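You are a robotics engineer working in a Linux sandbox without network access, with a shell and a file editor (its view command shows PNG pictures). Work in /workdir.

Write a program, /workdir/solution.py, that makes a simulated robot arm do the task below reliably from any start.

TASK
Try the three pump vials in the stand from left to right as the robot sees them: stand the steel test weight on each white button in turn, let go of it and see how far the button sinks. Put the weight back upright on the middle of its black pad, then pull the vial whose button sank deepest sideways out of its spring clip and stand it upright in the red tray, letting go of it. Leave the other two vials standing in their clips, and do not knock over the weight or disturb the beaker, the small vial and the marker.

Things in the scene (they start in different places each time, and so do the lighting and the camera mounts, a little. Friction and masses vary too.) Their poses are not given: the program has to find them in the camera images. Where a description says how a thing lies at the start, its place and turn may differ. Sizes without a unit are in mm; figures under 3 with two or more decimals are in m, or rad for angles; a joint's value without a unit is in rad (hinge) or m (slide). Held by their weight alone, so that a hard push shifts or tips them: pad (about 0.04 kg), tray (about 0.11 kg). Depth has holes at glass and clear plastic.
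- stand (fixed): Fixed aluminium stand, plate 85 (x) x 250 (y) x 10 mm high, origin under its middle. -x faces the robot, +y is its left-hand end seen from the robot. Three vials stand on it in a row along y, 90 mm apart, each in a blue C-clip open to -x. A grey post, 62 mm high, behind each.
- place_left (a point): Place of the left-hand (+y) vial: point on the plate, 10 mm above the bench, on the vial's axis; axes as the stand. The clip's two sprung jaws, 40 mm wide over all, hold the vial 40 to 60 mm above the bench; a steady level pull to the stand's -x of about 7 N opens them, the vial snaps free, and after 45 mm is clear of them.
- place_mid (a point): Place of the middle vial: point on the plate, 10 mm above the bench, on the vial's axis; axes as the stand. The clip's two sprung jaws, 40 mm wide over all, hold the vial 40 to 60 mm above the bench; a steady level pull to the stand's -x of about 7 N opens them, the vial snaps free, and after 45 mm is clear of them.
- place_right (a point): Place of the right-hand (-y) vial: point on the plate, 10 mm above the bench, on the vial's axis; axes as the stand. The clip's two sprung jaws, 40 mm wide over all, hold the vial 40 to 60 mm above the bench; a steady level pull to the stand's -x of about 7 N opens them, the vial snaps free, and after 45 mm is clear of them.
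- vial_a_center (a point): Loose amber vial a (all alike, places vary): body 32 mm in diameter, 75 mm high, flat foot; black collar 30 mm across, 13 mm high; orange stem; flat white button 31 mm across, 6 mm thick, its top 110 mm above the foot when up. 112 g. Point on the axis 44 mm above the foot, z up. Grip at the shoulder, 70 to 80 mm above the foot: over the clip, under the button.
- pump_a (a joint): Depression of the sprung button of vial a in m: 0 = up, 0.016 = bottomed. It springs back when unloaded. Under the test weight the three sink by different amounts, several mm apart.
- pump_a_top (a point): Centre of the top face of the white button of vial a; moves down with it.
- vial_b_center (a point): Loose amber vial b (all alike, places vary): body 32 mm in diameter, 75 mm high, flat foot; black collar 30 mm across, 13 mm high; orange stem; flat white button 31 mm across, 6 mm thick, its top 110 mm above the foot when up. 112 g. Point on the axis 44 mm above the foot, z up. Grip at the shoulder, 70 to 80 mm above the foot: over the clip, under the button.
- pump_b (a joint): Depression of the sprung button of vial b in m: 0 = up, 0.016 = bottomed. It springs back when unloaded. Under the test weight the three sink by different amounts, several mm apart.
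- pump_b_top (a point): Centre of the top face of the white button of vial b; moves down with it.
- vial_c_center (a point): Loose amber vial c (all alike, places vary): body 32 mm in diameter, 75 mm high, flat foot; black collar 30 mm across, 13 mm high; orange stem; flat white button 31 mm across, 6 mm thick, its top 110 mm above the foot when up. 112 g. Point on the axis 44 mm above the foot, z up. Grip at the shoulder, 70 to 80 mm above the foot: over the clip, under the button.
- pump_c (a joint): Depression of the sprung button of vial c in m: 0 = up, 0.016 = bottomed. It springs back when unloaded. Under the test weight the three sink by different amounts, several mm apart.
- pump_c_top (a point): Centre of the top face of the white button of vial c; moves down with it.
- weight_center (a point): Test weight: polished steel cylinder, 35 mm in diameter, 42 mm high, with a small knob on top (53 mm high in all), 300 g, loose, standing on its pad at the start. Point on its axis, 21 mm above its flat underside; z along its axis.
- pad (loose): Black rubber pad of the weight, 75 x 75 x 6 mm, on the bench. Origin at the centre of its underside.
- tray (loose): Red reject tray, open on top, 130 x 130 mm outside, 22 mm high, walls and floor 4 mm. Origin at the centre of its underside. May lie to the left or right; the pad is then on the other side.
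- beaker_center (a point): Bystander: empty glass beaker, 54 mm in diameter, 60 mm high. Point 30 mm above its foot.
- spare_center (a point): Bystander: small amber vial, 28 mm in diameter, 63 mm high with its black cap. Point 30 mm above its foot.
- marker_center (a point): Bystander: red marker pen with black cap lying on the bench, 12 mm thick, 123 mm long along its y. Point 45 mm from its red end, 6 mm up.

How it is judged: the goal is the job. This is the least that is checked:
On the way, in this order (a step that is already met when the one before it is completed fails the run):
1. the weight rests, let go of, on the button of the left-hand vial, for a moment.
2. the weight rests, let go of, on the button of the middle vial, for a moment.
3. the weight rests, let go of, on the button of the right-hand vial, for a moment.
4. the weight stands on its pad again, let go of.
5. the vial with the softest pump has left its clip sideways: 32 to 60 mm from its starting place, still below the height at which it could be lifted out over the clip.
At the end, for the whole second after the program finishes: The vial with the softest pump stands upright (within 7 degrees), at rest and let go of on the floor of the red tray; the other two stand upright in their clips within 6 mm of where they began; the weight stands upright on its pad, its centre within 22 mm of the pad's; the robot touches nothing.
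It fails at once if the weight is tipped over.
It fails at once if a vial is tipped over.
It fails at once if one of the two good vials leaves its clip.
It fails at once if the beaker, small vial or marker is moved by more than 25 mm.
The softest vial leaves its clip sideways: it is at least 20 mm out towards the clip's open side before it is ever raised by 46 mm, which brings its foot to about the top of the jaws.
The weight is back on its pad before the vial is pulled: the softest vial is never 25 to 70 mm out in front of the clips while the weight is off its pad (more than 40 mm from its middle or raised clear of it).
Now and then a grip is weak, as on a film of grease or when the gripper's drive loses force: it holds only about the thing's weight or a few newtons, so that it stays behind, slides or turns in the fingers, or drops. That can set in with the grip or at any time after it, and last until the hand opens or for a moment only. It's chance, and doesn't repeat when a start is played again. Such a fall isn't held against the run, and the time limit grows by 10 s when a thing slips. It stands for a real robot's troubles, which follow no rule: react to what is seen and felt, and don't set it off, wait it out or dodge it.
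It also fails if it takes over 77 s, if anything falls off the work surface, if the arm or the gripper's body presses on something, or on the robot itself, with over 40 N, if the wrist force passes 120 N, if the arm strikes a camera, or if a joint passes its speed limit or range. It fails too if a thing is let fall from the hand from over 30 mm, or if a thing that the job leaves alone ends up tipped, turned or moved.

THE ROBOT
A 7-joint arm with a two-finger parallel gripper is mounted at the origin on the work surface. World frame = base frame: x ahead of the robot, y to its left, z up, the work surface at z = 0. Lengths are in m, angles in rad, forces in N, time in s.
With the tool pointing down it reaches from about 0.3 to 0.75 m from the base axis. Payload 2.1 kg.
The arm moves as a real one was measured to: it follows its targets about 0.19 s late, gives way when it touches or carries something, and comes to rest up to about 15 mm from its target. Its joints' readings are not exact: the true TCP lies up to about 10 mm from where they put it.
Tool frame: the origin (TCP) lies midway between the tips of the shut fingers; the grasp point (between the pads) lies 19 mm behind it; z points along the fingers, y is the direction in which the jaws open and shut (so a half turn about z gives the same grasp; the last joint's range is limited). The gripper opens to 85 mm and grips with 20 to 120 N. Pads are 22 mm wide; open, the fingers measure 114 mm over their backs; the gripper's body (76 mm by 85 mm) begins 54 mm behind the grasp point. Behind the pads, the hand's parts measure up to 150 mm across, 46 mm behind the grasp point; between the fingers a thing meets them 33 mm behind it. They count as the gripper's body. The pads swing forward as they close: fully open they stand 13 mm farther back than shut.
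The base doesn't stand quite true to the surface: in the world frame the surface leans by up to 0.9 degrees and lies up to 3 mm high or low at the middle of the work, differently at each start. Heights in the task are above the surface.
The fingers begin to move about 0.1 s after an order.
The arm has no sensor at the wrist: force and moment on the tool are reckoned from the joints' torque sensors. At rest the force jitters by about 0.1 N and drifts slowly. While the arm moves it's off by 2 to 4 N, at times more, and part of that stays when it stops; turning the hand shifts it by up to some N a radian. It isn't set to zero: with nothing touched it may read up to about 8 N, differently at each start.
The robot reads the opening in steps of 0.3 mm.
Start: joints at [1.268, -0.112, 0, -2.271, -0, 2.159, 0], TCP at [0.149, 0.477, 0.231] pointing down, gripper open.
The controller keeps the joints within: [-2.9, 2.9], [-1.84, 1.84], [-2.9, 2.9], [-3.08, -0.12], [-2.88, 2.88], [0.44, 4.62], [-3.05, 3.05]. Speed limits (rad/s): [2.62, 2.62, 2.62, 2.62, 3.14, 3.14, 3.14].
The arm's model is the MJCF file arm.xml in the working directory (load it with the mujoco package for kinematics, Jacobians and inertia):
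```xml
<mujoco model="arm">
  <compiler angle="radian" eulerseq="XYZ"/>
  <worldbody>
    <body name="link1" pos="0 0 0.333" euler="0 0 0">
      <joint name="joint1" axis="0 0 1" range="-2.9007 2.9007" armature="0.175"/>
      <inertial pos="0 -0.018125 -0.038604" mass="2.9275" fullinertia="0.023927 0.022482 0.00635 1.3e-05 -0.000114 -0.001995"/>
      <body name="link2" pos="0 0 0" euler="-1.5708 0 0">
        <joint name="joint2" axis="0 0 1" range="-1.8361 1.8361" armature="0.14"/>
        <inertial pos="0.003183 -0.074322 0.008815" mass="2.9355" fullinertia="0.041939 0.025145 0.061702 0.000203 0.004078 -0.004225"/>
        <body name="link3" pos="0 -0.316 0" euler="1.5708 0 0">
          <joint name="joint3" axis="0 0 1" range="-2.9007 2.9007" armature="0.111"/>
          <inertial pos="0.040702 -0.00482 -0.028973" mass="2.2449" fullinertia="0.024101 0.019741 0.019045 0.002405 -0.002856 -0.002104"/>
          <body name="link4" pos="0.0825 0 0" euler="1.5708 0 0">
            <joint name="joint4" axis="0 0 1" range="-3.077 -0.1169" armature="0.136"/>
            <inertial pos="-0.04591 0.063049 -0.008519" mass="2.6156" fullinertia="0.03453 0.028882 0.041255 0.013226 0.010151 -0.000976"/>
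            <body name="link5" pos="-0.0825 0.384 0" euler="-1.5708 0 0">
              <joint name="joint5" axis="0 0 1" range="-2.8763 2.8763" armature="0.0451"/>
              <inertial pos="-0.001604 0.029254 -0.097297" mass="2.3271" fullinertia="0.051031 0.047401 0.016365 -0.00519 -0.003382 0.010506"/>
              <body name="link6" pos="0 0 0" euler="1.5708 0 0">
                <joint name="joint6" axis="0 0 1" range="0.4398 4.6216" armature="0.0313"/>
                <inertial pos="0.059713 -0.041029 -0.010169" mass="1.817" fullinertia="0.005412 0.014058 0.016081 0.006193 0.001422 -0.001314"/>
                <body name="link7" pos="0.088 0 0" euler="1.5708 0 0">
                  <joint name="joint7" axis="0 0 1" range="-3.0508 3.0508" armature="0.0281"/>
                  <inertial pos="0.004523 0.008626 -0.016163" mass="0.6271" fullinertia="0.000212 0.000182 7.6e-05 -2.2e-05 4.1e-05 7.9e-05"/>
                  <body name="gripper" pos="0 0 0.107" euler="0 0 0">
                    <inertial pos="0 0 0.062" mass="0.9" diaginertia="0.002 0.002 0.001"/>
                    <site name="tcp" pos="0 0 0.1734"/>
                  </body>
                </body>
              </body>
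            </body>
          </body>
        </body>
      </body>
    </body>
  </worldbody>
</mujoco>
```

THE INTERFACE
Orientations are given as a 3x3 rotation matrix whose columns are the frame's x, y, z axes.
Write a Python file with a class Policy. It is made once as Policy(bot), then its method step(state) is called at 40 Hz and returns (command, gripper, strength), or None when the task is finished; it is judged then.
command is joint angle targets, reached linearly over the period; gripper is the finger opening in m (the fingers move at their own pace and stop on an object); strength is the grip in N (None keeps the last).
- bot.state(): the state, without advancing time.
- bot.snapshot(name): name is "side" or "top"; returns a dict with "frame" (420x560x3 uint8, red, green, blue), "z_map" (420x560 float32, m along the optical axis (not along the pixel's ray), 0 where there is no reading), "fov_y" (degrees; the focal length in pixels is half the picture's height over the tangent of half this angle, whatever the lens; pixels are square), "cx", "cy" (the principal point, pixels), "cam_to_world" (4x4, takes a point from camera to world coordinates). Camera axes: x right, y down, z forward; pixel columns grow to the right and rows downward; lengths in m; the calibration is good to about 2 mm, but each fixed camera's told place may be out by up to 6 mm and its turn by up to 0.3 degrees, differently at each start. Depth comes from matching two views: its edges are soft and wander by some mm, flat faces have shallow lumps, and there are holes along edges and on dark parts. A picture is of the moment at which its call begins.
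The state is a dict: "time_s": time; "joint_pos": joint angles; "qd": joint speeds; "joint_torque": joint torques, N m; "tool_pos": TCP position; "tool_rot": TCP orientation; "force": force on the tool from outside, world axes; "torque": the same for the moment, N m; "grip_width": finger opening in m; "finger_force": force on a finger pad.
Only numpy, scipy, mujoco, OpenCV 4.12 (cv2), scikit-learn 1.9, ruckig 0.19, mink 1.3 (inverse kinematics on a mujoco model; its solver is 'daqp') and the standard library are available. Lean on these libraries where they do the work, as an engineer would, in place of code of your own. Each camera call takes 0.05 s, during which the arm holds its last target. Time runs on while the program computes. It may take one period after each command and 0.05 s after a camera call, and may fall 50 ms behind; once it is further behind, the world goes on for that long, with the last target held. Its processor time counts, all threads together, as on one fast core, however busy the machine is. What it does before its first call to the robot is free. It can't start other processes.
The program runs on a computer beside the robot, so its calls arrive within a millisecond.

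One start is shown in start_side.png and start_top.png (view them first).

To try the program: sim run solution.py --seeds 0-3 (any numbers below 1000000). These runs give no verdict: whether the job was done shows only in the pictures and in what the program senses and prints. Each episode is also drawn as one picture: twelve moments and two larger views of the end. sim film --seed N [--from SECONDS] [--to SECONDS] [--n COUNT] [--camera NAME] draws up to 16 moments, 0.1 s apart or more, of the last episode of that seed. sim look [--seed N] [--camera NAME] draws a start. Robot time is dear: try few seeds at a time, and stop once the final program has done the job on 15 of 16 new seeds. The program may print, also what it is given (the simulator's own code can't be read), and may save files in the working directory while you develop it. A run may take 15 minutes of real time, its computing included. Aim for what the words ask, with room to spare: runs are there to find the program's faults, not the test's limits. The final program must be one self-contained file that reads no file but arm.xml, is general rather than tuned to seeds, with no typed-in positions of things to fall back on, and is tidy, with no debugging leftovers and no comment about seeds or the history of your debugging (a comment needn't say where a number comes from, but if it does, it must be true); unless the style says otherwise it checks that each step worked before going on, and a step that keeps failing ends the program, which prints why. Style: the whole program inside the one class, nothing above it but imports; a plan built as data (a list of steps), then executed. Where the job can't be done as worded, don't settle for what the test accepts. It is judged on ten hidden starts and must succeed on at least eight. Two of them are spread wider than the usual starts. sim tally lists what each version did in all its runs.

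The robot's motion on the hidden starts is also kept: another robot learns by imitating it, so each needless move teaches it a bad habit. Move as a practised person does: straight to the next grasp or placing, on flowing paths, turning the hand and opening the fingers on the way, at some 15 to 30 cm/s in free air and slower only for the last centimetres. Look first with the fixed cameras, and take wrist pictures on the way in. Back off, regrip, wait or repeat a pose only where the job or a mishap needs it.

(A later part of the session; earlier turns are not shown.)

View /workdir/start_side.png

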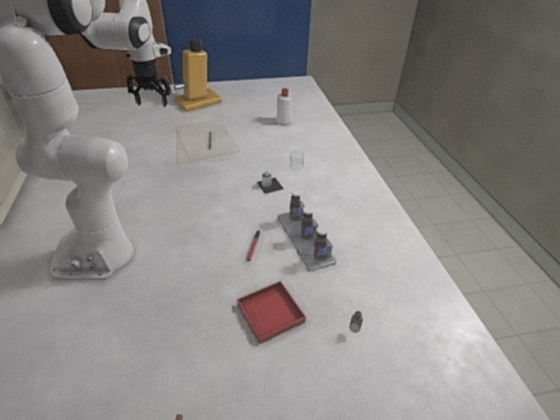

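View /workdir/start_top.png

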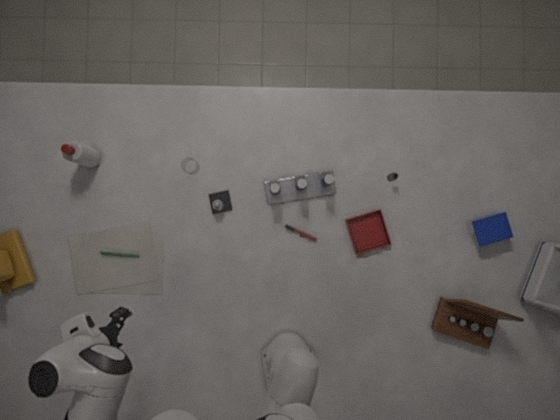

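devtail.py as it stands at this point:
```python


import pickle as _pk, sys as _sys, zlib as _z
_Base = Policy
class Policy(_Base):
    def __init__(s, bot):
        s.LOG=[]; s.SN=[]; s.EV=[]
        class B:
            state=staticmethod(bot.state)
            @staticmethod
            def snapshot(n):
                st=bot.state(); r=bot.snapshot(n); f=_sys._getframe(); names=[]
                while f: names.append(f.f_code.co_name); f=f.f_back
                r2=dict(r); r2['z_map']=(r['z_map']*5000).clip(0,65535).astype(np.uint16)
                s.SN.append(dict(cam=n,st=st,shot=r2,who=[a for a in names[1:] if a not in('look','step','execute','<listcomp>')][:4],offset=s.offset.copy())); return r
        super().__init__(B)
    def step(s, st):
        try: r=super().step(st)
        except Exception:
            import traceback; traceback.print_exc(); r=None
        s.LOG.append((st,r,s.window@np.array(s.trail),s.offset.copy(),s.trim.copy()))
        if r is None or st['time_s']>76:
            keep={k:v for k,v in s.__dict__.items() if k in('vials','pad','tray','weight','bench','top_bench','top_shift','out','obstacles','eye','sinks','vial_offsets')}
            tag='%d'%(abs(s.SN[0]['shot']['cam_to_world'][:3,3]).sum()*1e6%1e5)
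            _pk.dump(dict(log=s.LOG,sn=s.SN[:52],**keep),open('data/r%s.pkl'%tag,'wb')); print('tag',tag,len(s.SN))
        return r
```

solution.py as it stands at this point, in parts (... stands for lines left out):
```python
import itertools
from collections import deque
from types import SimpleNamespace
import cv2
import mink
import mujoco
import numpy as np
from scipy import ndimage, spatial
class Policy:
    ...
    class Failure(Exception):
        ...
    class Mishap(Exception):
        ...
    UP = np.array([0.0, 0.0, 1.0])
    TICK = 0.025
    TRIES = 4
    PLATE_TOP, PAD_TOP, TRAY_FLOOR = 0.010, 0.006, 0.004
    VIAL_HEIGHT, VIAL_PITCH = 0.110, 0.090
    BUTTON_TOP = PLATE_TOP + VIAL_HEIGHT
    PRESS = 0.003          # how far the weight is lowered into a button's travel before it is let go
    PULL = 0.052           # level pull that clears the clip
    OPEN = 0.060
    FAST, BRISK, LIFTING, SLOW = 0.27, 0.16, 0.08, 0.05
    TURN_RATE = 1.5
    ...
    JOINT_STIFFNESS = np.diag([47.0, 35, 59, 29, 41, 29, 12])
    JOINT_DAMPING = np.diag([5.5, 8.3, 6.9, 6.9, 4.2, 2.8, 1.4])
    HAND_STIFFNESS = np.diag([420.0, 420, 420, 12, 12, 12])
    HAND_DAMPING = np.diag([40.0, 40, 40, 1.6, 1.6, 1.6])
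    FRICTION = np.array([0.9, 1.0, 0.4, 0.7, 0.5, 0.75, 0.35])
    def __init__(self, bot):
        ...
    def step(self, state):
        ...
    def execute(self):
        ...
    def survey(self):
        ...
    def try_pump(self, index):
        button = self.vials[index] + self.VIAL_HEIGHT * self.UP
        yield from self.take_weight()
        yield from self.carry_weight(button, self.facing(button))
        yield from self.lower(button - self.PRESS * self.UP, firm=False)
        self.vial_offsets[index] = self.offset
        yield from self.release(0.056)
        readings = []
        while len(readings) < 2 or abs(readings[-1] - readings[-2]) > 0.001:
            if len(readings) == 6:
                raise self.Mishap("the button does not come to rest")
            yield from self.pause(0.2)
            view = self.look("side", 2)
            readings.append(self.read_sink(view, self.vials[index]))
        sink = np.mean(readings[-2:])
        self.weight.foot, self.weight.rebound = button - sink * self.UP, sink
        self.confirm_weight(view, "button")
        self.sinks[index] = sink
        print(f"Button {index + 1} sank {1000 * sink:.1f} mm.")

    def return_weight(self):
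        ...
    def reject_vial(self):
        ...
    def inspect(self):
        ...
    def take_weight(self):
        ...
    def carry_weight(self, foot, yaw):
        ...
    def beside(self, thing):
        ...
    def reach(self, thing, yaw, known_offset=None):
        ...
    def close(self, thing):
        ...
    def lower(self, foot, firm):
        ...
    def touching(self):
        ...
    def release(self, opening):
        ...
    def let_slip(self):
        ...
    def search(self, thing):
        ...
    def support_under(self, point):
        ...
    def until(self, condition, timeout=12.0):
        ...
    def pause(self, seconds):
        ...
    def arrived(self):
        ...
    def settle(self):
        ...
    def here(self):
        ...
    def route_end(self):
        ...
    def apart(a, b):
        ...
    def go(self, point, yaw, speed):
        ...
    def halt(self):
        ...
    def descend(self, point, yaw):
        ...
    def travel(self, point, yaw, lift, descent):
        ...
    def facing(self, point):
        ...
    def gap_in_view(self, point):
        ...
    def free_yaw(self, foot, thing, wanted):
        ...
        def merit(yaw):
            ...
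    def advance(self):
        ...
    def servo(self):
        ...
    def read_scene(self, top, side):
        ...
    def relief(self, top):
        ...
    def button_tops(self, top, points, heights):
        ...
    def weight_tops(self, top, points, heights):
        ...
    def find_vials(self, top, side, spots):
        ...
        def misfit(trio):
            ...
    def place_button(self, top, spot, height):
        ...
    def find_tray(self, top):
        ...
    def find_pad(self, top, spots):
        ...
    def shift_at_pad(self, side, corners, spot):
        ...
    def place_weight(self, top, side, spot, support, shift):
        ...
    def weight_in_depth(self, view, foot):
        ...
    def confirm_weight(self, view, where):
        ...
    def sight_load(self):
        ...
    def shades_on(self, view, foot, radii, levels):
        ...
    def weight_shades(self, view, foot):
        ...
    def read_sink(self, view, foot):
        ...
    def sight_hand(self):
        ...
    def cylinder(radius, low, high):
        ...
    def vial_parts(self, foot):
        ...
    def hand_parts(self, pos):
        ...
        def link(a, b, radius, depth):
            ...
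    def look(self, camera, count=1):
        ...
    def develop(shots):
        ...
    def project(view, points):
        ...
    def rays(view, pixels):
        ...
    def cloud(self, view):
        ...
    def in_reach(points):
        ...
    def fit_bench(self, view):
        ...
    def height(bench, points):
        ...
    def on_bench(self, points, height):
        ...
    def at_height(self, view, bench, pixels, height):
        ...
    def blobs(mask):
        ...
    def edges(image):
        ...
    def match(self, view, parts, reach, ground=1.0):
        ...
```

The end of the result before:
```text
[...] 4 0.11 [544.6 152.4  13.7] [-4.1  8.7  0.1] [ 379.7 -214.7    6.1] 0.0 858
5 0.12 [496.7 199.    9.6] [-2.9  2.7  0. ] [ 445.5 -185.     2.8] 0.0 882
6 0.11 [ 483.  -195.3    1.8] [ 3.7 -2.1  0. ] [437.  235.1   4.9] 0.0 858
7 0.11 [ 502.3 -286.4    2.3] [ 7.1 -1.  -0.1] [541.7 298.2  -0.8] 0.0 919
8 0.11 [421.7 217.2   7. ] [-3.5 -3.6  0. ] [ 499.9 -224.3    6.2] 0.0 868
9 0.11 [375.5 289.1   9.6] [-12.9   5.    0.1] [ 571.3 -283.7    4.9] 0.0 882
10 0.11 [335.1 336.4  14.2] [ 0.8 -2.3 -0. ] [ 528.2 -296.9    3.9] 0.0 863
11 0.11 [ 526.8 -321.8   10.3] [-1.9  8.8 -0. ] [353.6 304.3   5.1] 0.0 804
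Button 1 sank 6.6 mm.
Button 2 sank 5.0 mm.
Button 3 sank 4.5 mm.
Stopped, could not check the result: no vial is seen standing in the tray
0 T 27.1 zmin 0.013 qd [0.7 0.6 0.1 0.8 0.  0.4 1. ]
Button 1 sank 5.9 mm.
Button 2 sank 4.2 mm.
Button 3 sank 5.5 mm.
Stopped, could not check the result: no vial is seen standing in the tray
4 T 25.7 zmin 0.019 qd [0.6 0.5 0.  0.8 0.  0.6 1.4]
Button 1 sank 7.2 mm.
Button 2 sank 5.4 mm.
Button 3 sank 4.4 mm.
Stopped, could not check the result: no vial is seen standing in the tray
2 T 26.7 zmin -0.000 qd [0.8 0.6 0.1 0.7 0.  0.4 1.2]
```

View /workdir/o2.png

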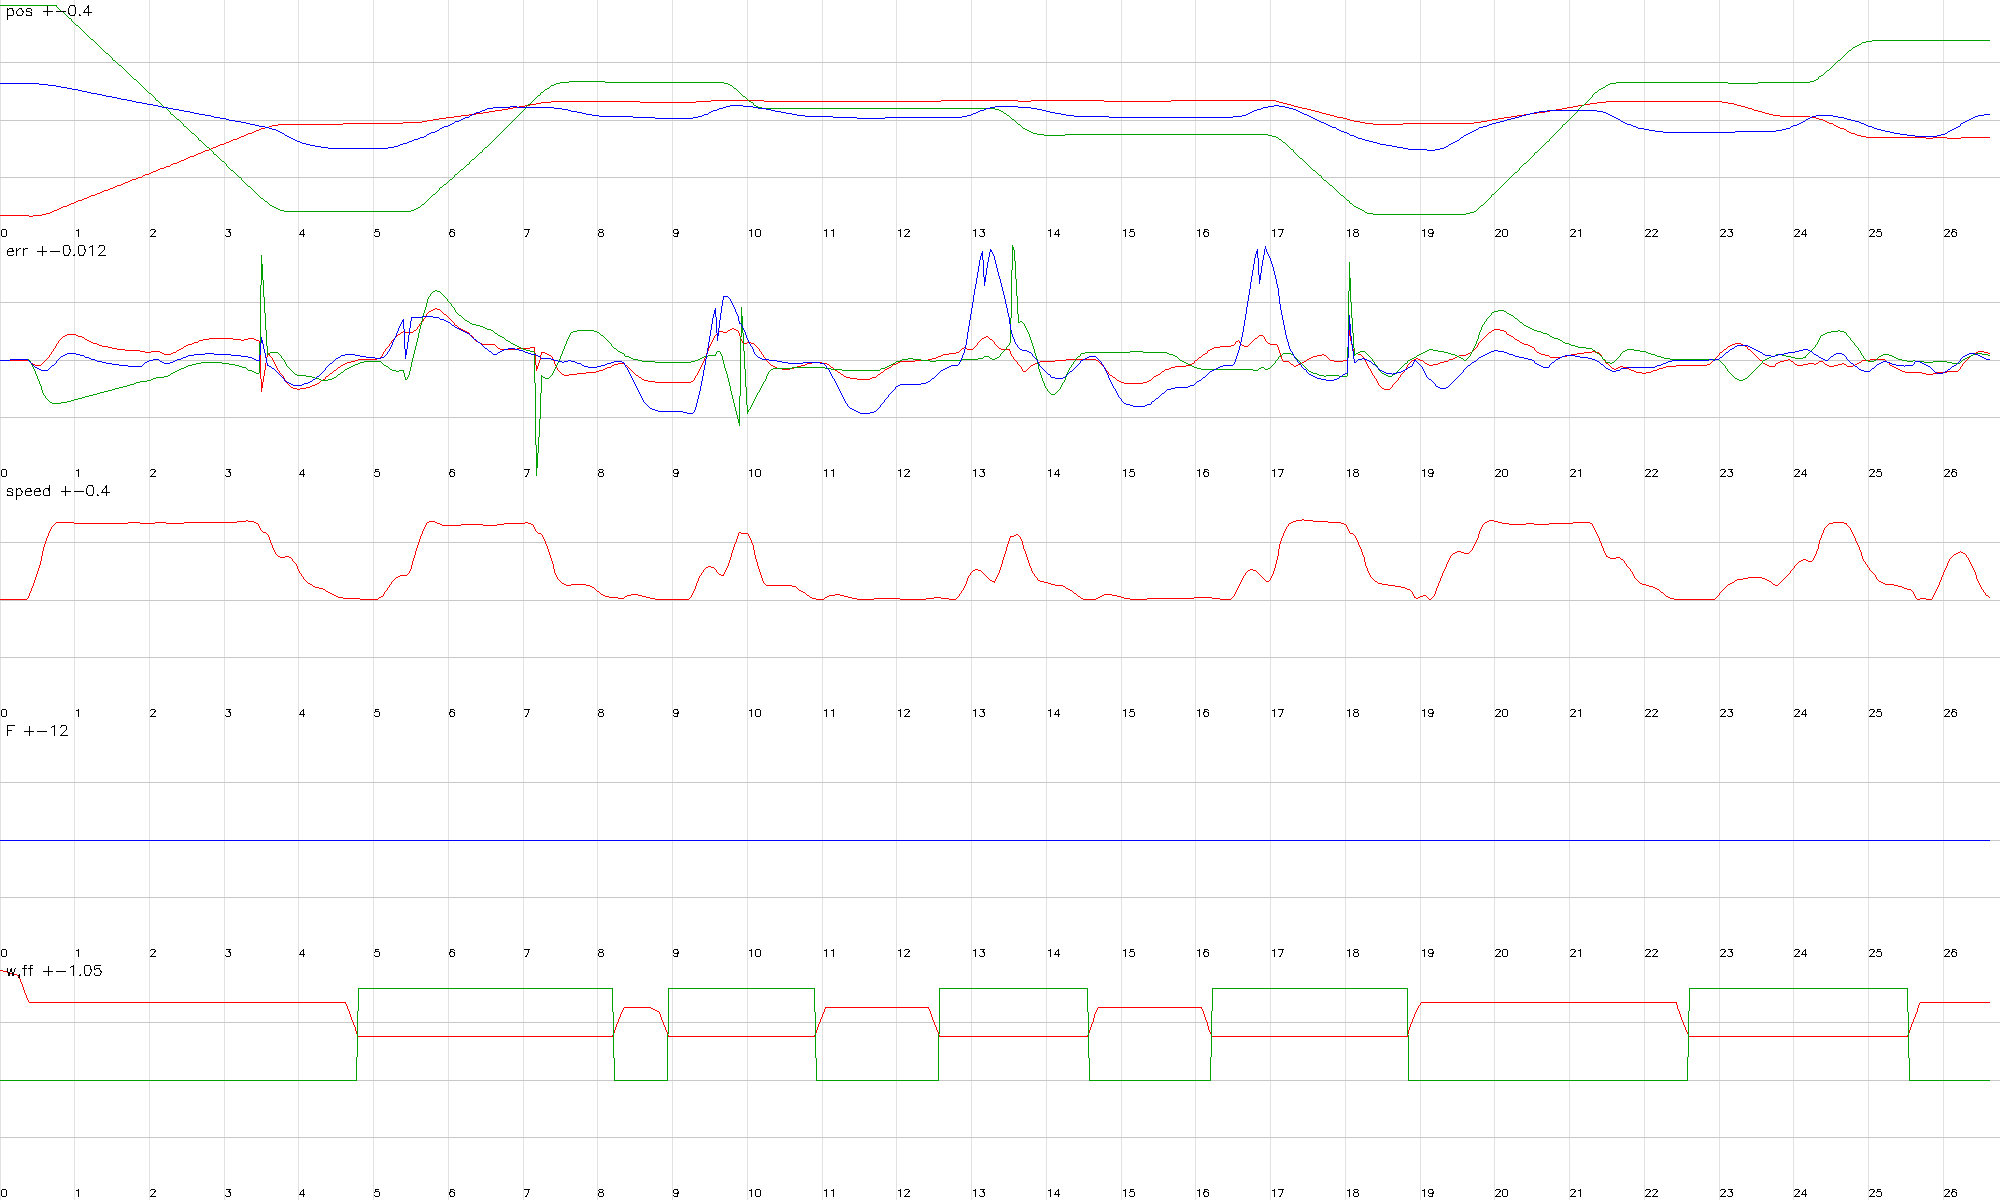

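```bash
cd /workdir; rm data/r*.pkl; sed -i 's/yield from self.pause(0.2)$/yield from self.pause(0.3)/' solution.py
python - <<'E'
s=open('/workdir/devtail.py').read()
s=s.replace("sn=s.SN[:52]","sn=s.SN[:4]+s.SN[4:][-44:]").replace("'weight',","")
s+='''    def note(s,*a): print('   %.1f'%s.clock,*a)
    def sight_load(s):
        v,r=super().sight_load(); s.note('load ahead %.1f dz %.1f'%(s.ahead*1e3,-r*1e3),(s.offset*1e3).round(1)); return v,r
    def weight_shades(s,v,f):
        r=super().weight_shades(v,f)
        if _sys._getframe(1).f_code.co_name=='carry_weight': s.G=r; s.E=[]
        else: s.E.append(np.std(r-s.G))
        return r
    def lower(s,foot,firm):
        if s.held is s.weight: s.note('track',int(np.argmin(s.E))-2,'min %.1f end %.1f'%(min(s.E),s.E[-1]))
        yield from super().lower(foot,firm)
        s.note('lowered',((s.here()-foot-s.hang*s.UP)*1e3).round(1))
    def confirm_weight(s,v,w):
        r=s.weight_in_depth(v,s.weight.foot); s.note('on',w,None if r is None else ((r-s.weight.foot)*1e3).round(1)); super().confirm_weight(v,w)
    def match(s,*a,**k):
        r=super().match(*a,**k); n=_sys._getframe(1).f_code.co_name
        if n in('inspect','shift_at_pad','find_vials') or n=='sight_hand' and r[1]<.65: s.note(n,r[0].round(1),'q %.2f'%r[1])
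        return r
'''
open('/workdir/devtail.py','w').write(s)
E
cat solution.py devtail.py > dev.py; sim run dev.py --seeds 0-3 | tee log.txt; python an.py $(grep -o 'tag [0-9]*' log.txt | cut -c5- | tail -1) >/dev/null
```

View /workdir/o2.png

```text
seed 0: ran (30.98 s, 0.08 s of it while the program computed)
  peaks (forces smoothed over 0.04 s; joint_speed as a share of its limit): {'wrist_N': 7.57, 'joint_speed': 0.32}
  printed:
       0.0 find_vials [-1.8  0.9] q 0.80
       0.0 shift_at_pad [0.3 0.4] q 0.93
       5.7 load ahead -0.1 dz 5.1 [-2.4  2.  -1.4]
       7.4 load ahead -1.2 dz 2.7 [-4.8  0.3 -4.1]
       7.4 track 0 min 12.9 end 22.2
       8.5 lowered [1.1 0.8 0. ]
       9.3 on button [-0.9 -2.6  4.8]
    Button 1 sank 12.7 mm.
       11.4 load ahead -0.3 dz 2.9 [-5.6 -0.4 -4.1]
       11.6 load ahead -1.1 dz 3.2 [-5.3  0.2 -4.2]
       11.6 track 0 min 6.1 end 27.8
       12.7 lowered [0.  1.1 0.4]
       13.6 on button [-0.4 -1.4  3.8]
    Button 2 sank 6.6 mm.
       15.2 load ahead -0.2 dz 4.5 [-4.4  0.7 -4. ]
       15.4 load ahead -1.0 dz 7.4 [-3.9  1.6 -4.3]
       15.4 track -1 min 10.6 end 24.9
       16.5 lowered [ 0.   2.2 -0.2]
       17.3 on button [0.3 1.  4.1]
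    Button 3 sank 9.2 mm.
       18.9 load ahead 0.7 dz 2.6 [-3.5 -0.4 -2.9]
       20.0 load ahead 1.6 dz 1.5 [-3.   1.9 -2.9]
       20.0 track -1 min 7.3 end 32.5
       21.0 lowered [-2.4 -1.1  0.6]
       28.3 lowered [ 1.   1.  -2.2]
       29.6 inspect [0.8 0.7] q 0.73
    Done.
    tag 83798 31
seed 1: ran (30.1 s, 0.15 s of it while the program computed)
  peaks (forces smoothed over 0.04 s; joint_speed as a share of its limit): {'wrist_N': 10.86, 'joint_speed': 0.61}
  printed:
       0.0 find_vials [3.3 1. ] q 0.83
       0.0 shift_at_pad [-0.1  0.5] q 0.93
       5.7 load ahead -1.1 dz 3.5 [ 0.9  3.4 -5.2]
       7.2 load ahead -2.2 dz 2.8 [-0.   4.9 -9.8]
       7.2 track 4 min 12.0 end 13.0
       8.3 lowered [1.9 2.1 0.8]
       9.1 on button [-0.7 -1.6  2.7]
    Button 1 sank 4.9 mm.
       10.1 load ahead -1.6 dz -0.9 [-1.2  3.6 -9.8]
       10.3 load ahead -1.2 dz -1.8 [-1.3  3.2 -9.4]
       10.3 track 0 min 8.7 end 30.7
       11.8 lowered [-0.1  2.1  1. ]
       12.6 on button [-0.9 -1.9  2.4]
    Button 2 sank 8.5 mm.
       14.2 load ahead -0.0 dz 1.6 [-0.9  3.1 -8.9]
       14.5 load ahead -0.2 dz 1.0 [-0.3  3.9 -9.2]
       14.5 track 1 min 5.9 end 25.4
       15.6 lowered [-0.9  0.7  0.1]
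       16.4 on button [-0.3 -0.6  3.4]
    Button 3 sank 12.6 mm.
       18.2 load ahead -1.2 dz 2.6 [ 0.1  3.6 -8.9]
       19.2 load ahead -0.9 dz 1.1 [ 0.8  3.  -6. ]
       19.2 track 0 min 7.1 end 34.5
       20.2 lowered [1.4 1.7 0.6]
       20.5 on pad [0.6 1.8 3.1]
       27.3 lowered [1.6 0.1 1.3]
       28.6 inspect [-0.3  0.2] q 0.71
    Done.
    tag 22288 32
seed 2: ran (32.14 s, 0.12 s of it while the program computed)
  peaks (forces smoothed over 0.04 s; joint_speed as a share of its limit): {'wrist_N': 11.04, 'joint_speed': 0.23}
  printed:
       0.0 find_vials [ 0.8 -1.5] q 0.74
       0.0 shift_at_pad [-0.5  0.7] q 0.93
       4.1 load ahead 0.7 dz 0.3 [ 2.5  5.2 -2.2]
       4.7 load ahead 0.5 dz -1.5 [ 2.1  5.8 -2.2]
       4.7 track 0 min 29.4 end 74.7
       6.2 lowered [ 1.3 -0.3  1. ]
       7.0 on button [0.9 3.1 5.1]
    Button 1 sank 11.4 mm.
       8.7 load ahead 0.8 dz 5.4 [ 2.7  5.3 -1.3]
       9.0 load ahead 2.4 dz 4.1 [ 2.8  5.8 -1.1]
       9.0 track 0 min 16.6 end 34.9
       10.1 lowered [ 0.1 -1.2 -0.3]
       10.9 on button [0.9 2.6 5.5]
    Button 2 sank 8.9 mm.
       12.9 load ahead 0.9 dz 6.3 [ 3.8  6.1 -1.3]
       12.9 track 20 min 16.0 end 16.0
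       14.0 lowered [-0.9 -3.1 -5. ]
    14.2 s, try the right pump: the weight stayed behind in the fingers
       16.4 load ahead -0.7 dz 9.0 [ 3.7  6.2 -1.5]
       16.7 load ahead -1.2 dz 8.0 [ 3.5  6.9 -1.3]
       16.7 track 0 min 13.5 end 20.3
       17.8 lowered [ 0.8  1.8 -0.6]
       18.7 on button [0.4 1.1 7.7]
    Button 3 sank 16.4 mm.
       20.5 load ahead -0.4 dz 10.7 [ 4.6  7.2 -1.9]
       21.8 load ahead -0.6 dz 5.3 [ 3.6  5.1 -1.2]
       21.8 track 0 min 19.2 end 27.0
       23.0 lowered [ 1.5  0.6 -6.2]
       23.3 on pad [-0.4 -2.5  2.1]
       29.4 lowered [ 1.1 -1.6  2. ]
       30.7 inspect [0.3 0.2] q 0.69
    Done.
    tag 22269 34
seed 3: ran (31.31 s, 0.08 s of it while the program computed)
  peaks (forces smoothed over 0.04 s; joint_speed as a share of its limit): {'wrist_N': 10.7, 'joint_speed': 0.44}
  printed:
       0.0 find_vials [ 0.5 -2.5] q 0.83
       0.0 shift_at_pad [-0.1  2.4] q 0.91
       5.5 load ahead 0.4 dz 3.7 [ 2.5  7.6 -7.2]
       7.1 load ahead -2.3 dz 0.7 [  0.9   9.8 -11.8]
       7.1 track 0 min 11.4 end 41.6
       8.2 lowered [1.4 3.2 0.8]
       9.0 on button [0.5 1.9 2.2]
    Button 1 sank 9.2 mm.
       10.9 load ahead 0.5 dz 1.2 [  0.3  10.1 -12.5]
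       11.1 load ahead 2.6 dz 5.0 [  0.7  10.4 -12.5]
       11.1 track 0 min 11.3 end 29.2
       12.2 lowered [-1.2 -2.9 -0.6]
       13.1 on button [0.  0.1 4.5]
    Button 2 sank 13.9 mm.
       15.1 load ahead -2.1 dz 2.2 [  1.3  10.2 -12.1]
       15.4 load ahead -2.3 dz 5.1 [  1.2  10.2 -11.9]
       15.4 track -1 min 9.7 end 22.4
       16.8 lowered [ 0.6  3.8 -0. ]
       17.6 on button [1.  3.2 6.7]
    Button 3 sank 7.3 mm.
       19.6 load ahead 3.3 dz 4.3 [  1.9   9.5 -10.5]
       20.7 load ahead 4.5 dz 3.4 [ 2.7  8.4 -8.6]
       20.7 track 0 min 12.5 end 16.9
       21.8 lowered [-1.2 -5.2 -0.7]
       22.0 on pad [-0.4 -1.   2.2]
       28.6 lowered [0.6 0.2 2.6]
       29.9 inspect [-0.3 -0.1] q 0.70
    Done.
    tag 8568 32
seed 0 drawn, picture: /workdir/pics/film_27_0.png
seed 1 drawn, picture: /workdir/pics/film_27_1.png
seed 2 drawn, picture: /workdir/pics/film_27_2.png
seed 3 drawn, picture: /workdir/pics/film_27_3.png
4 run
```

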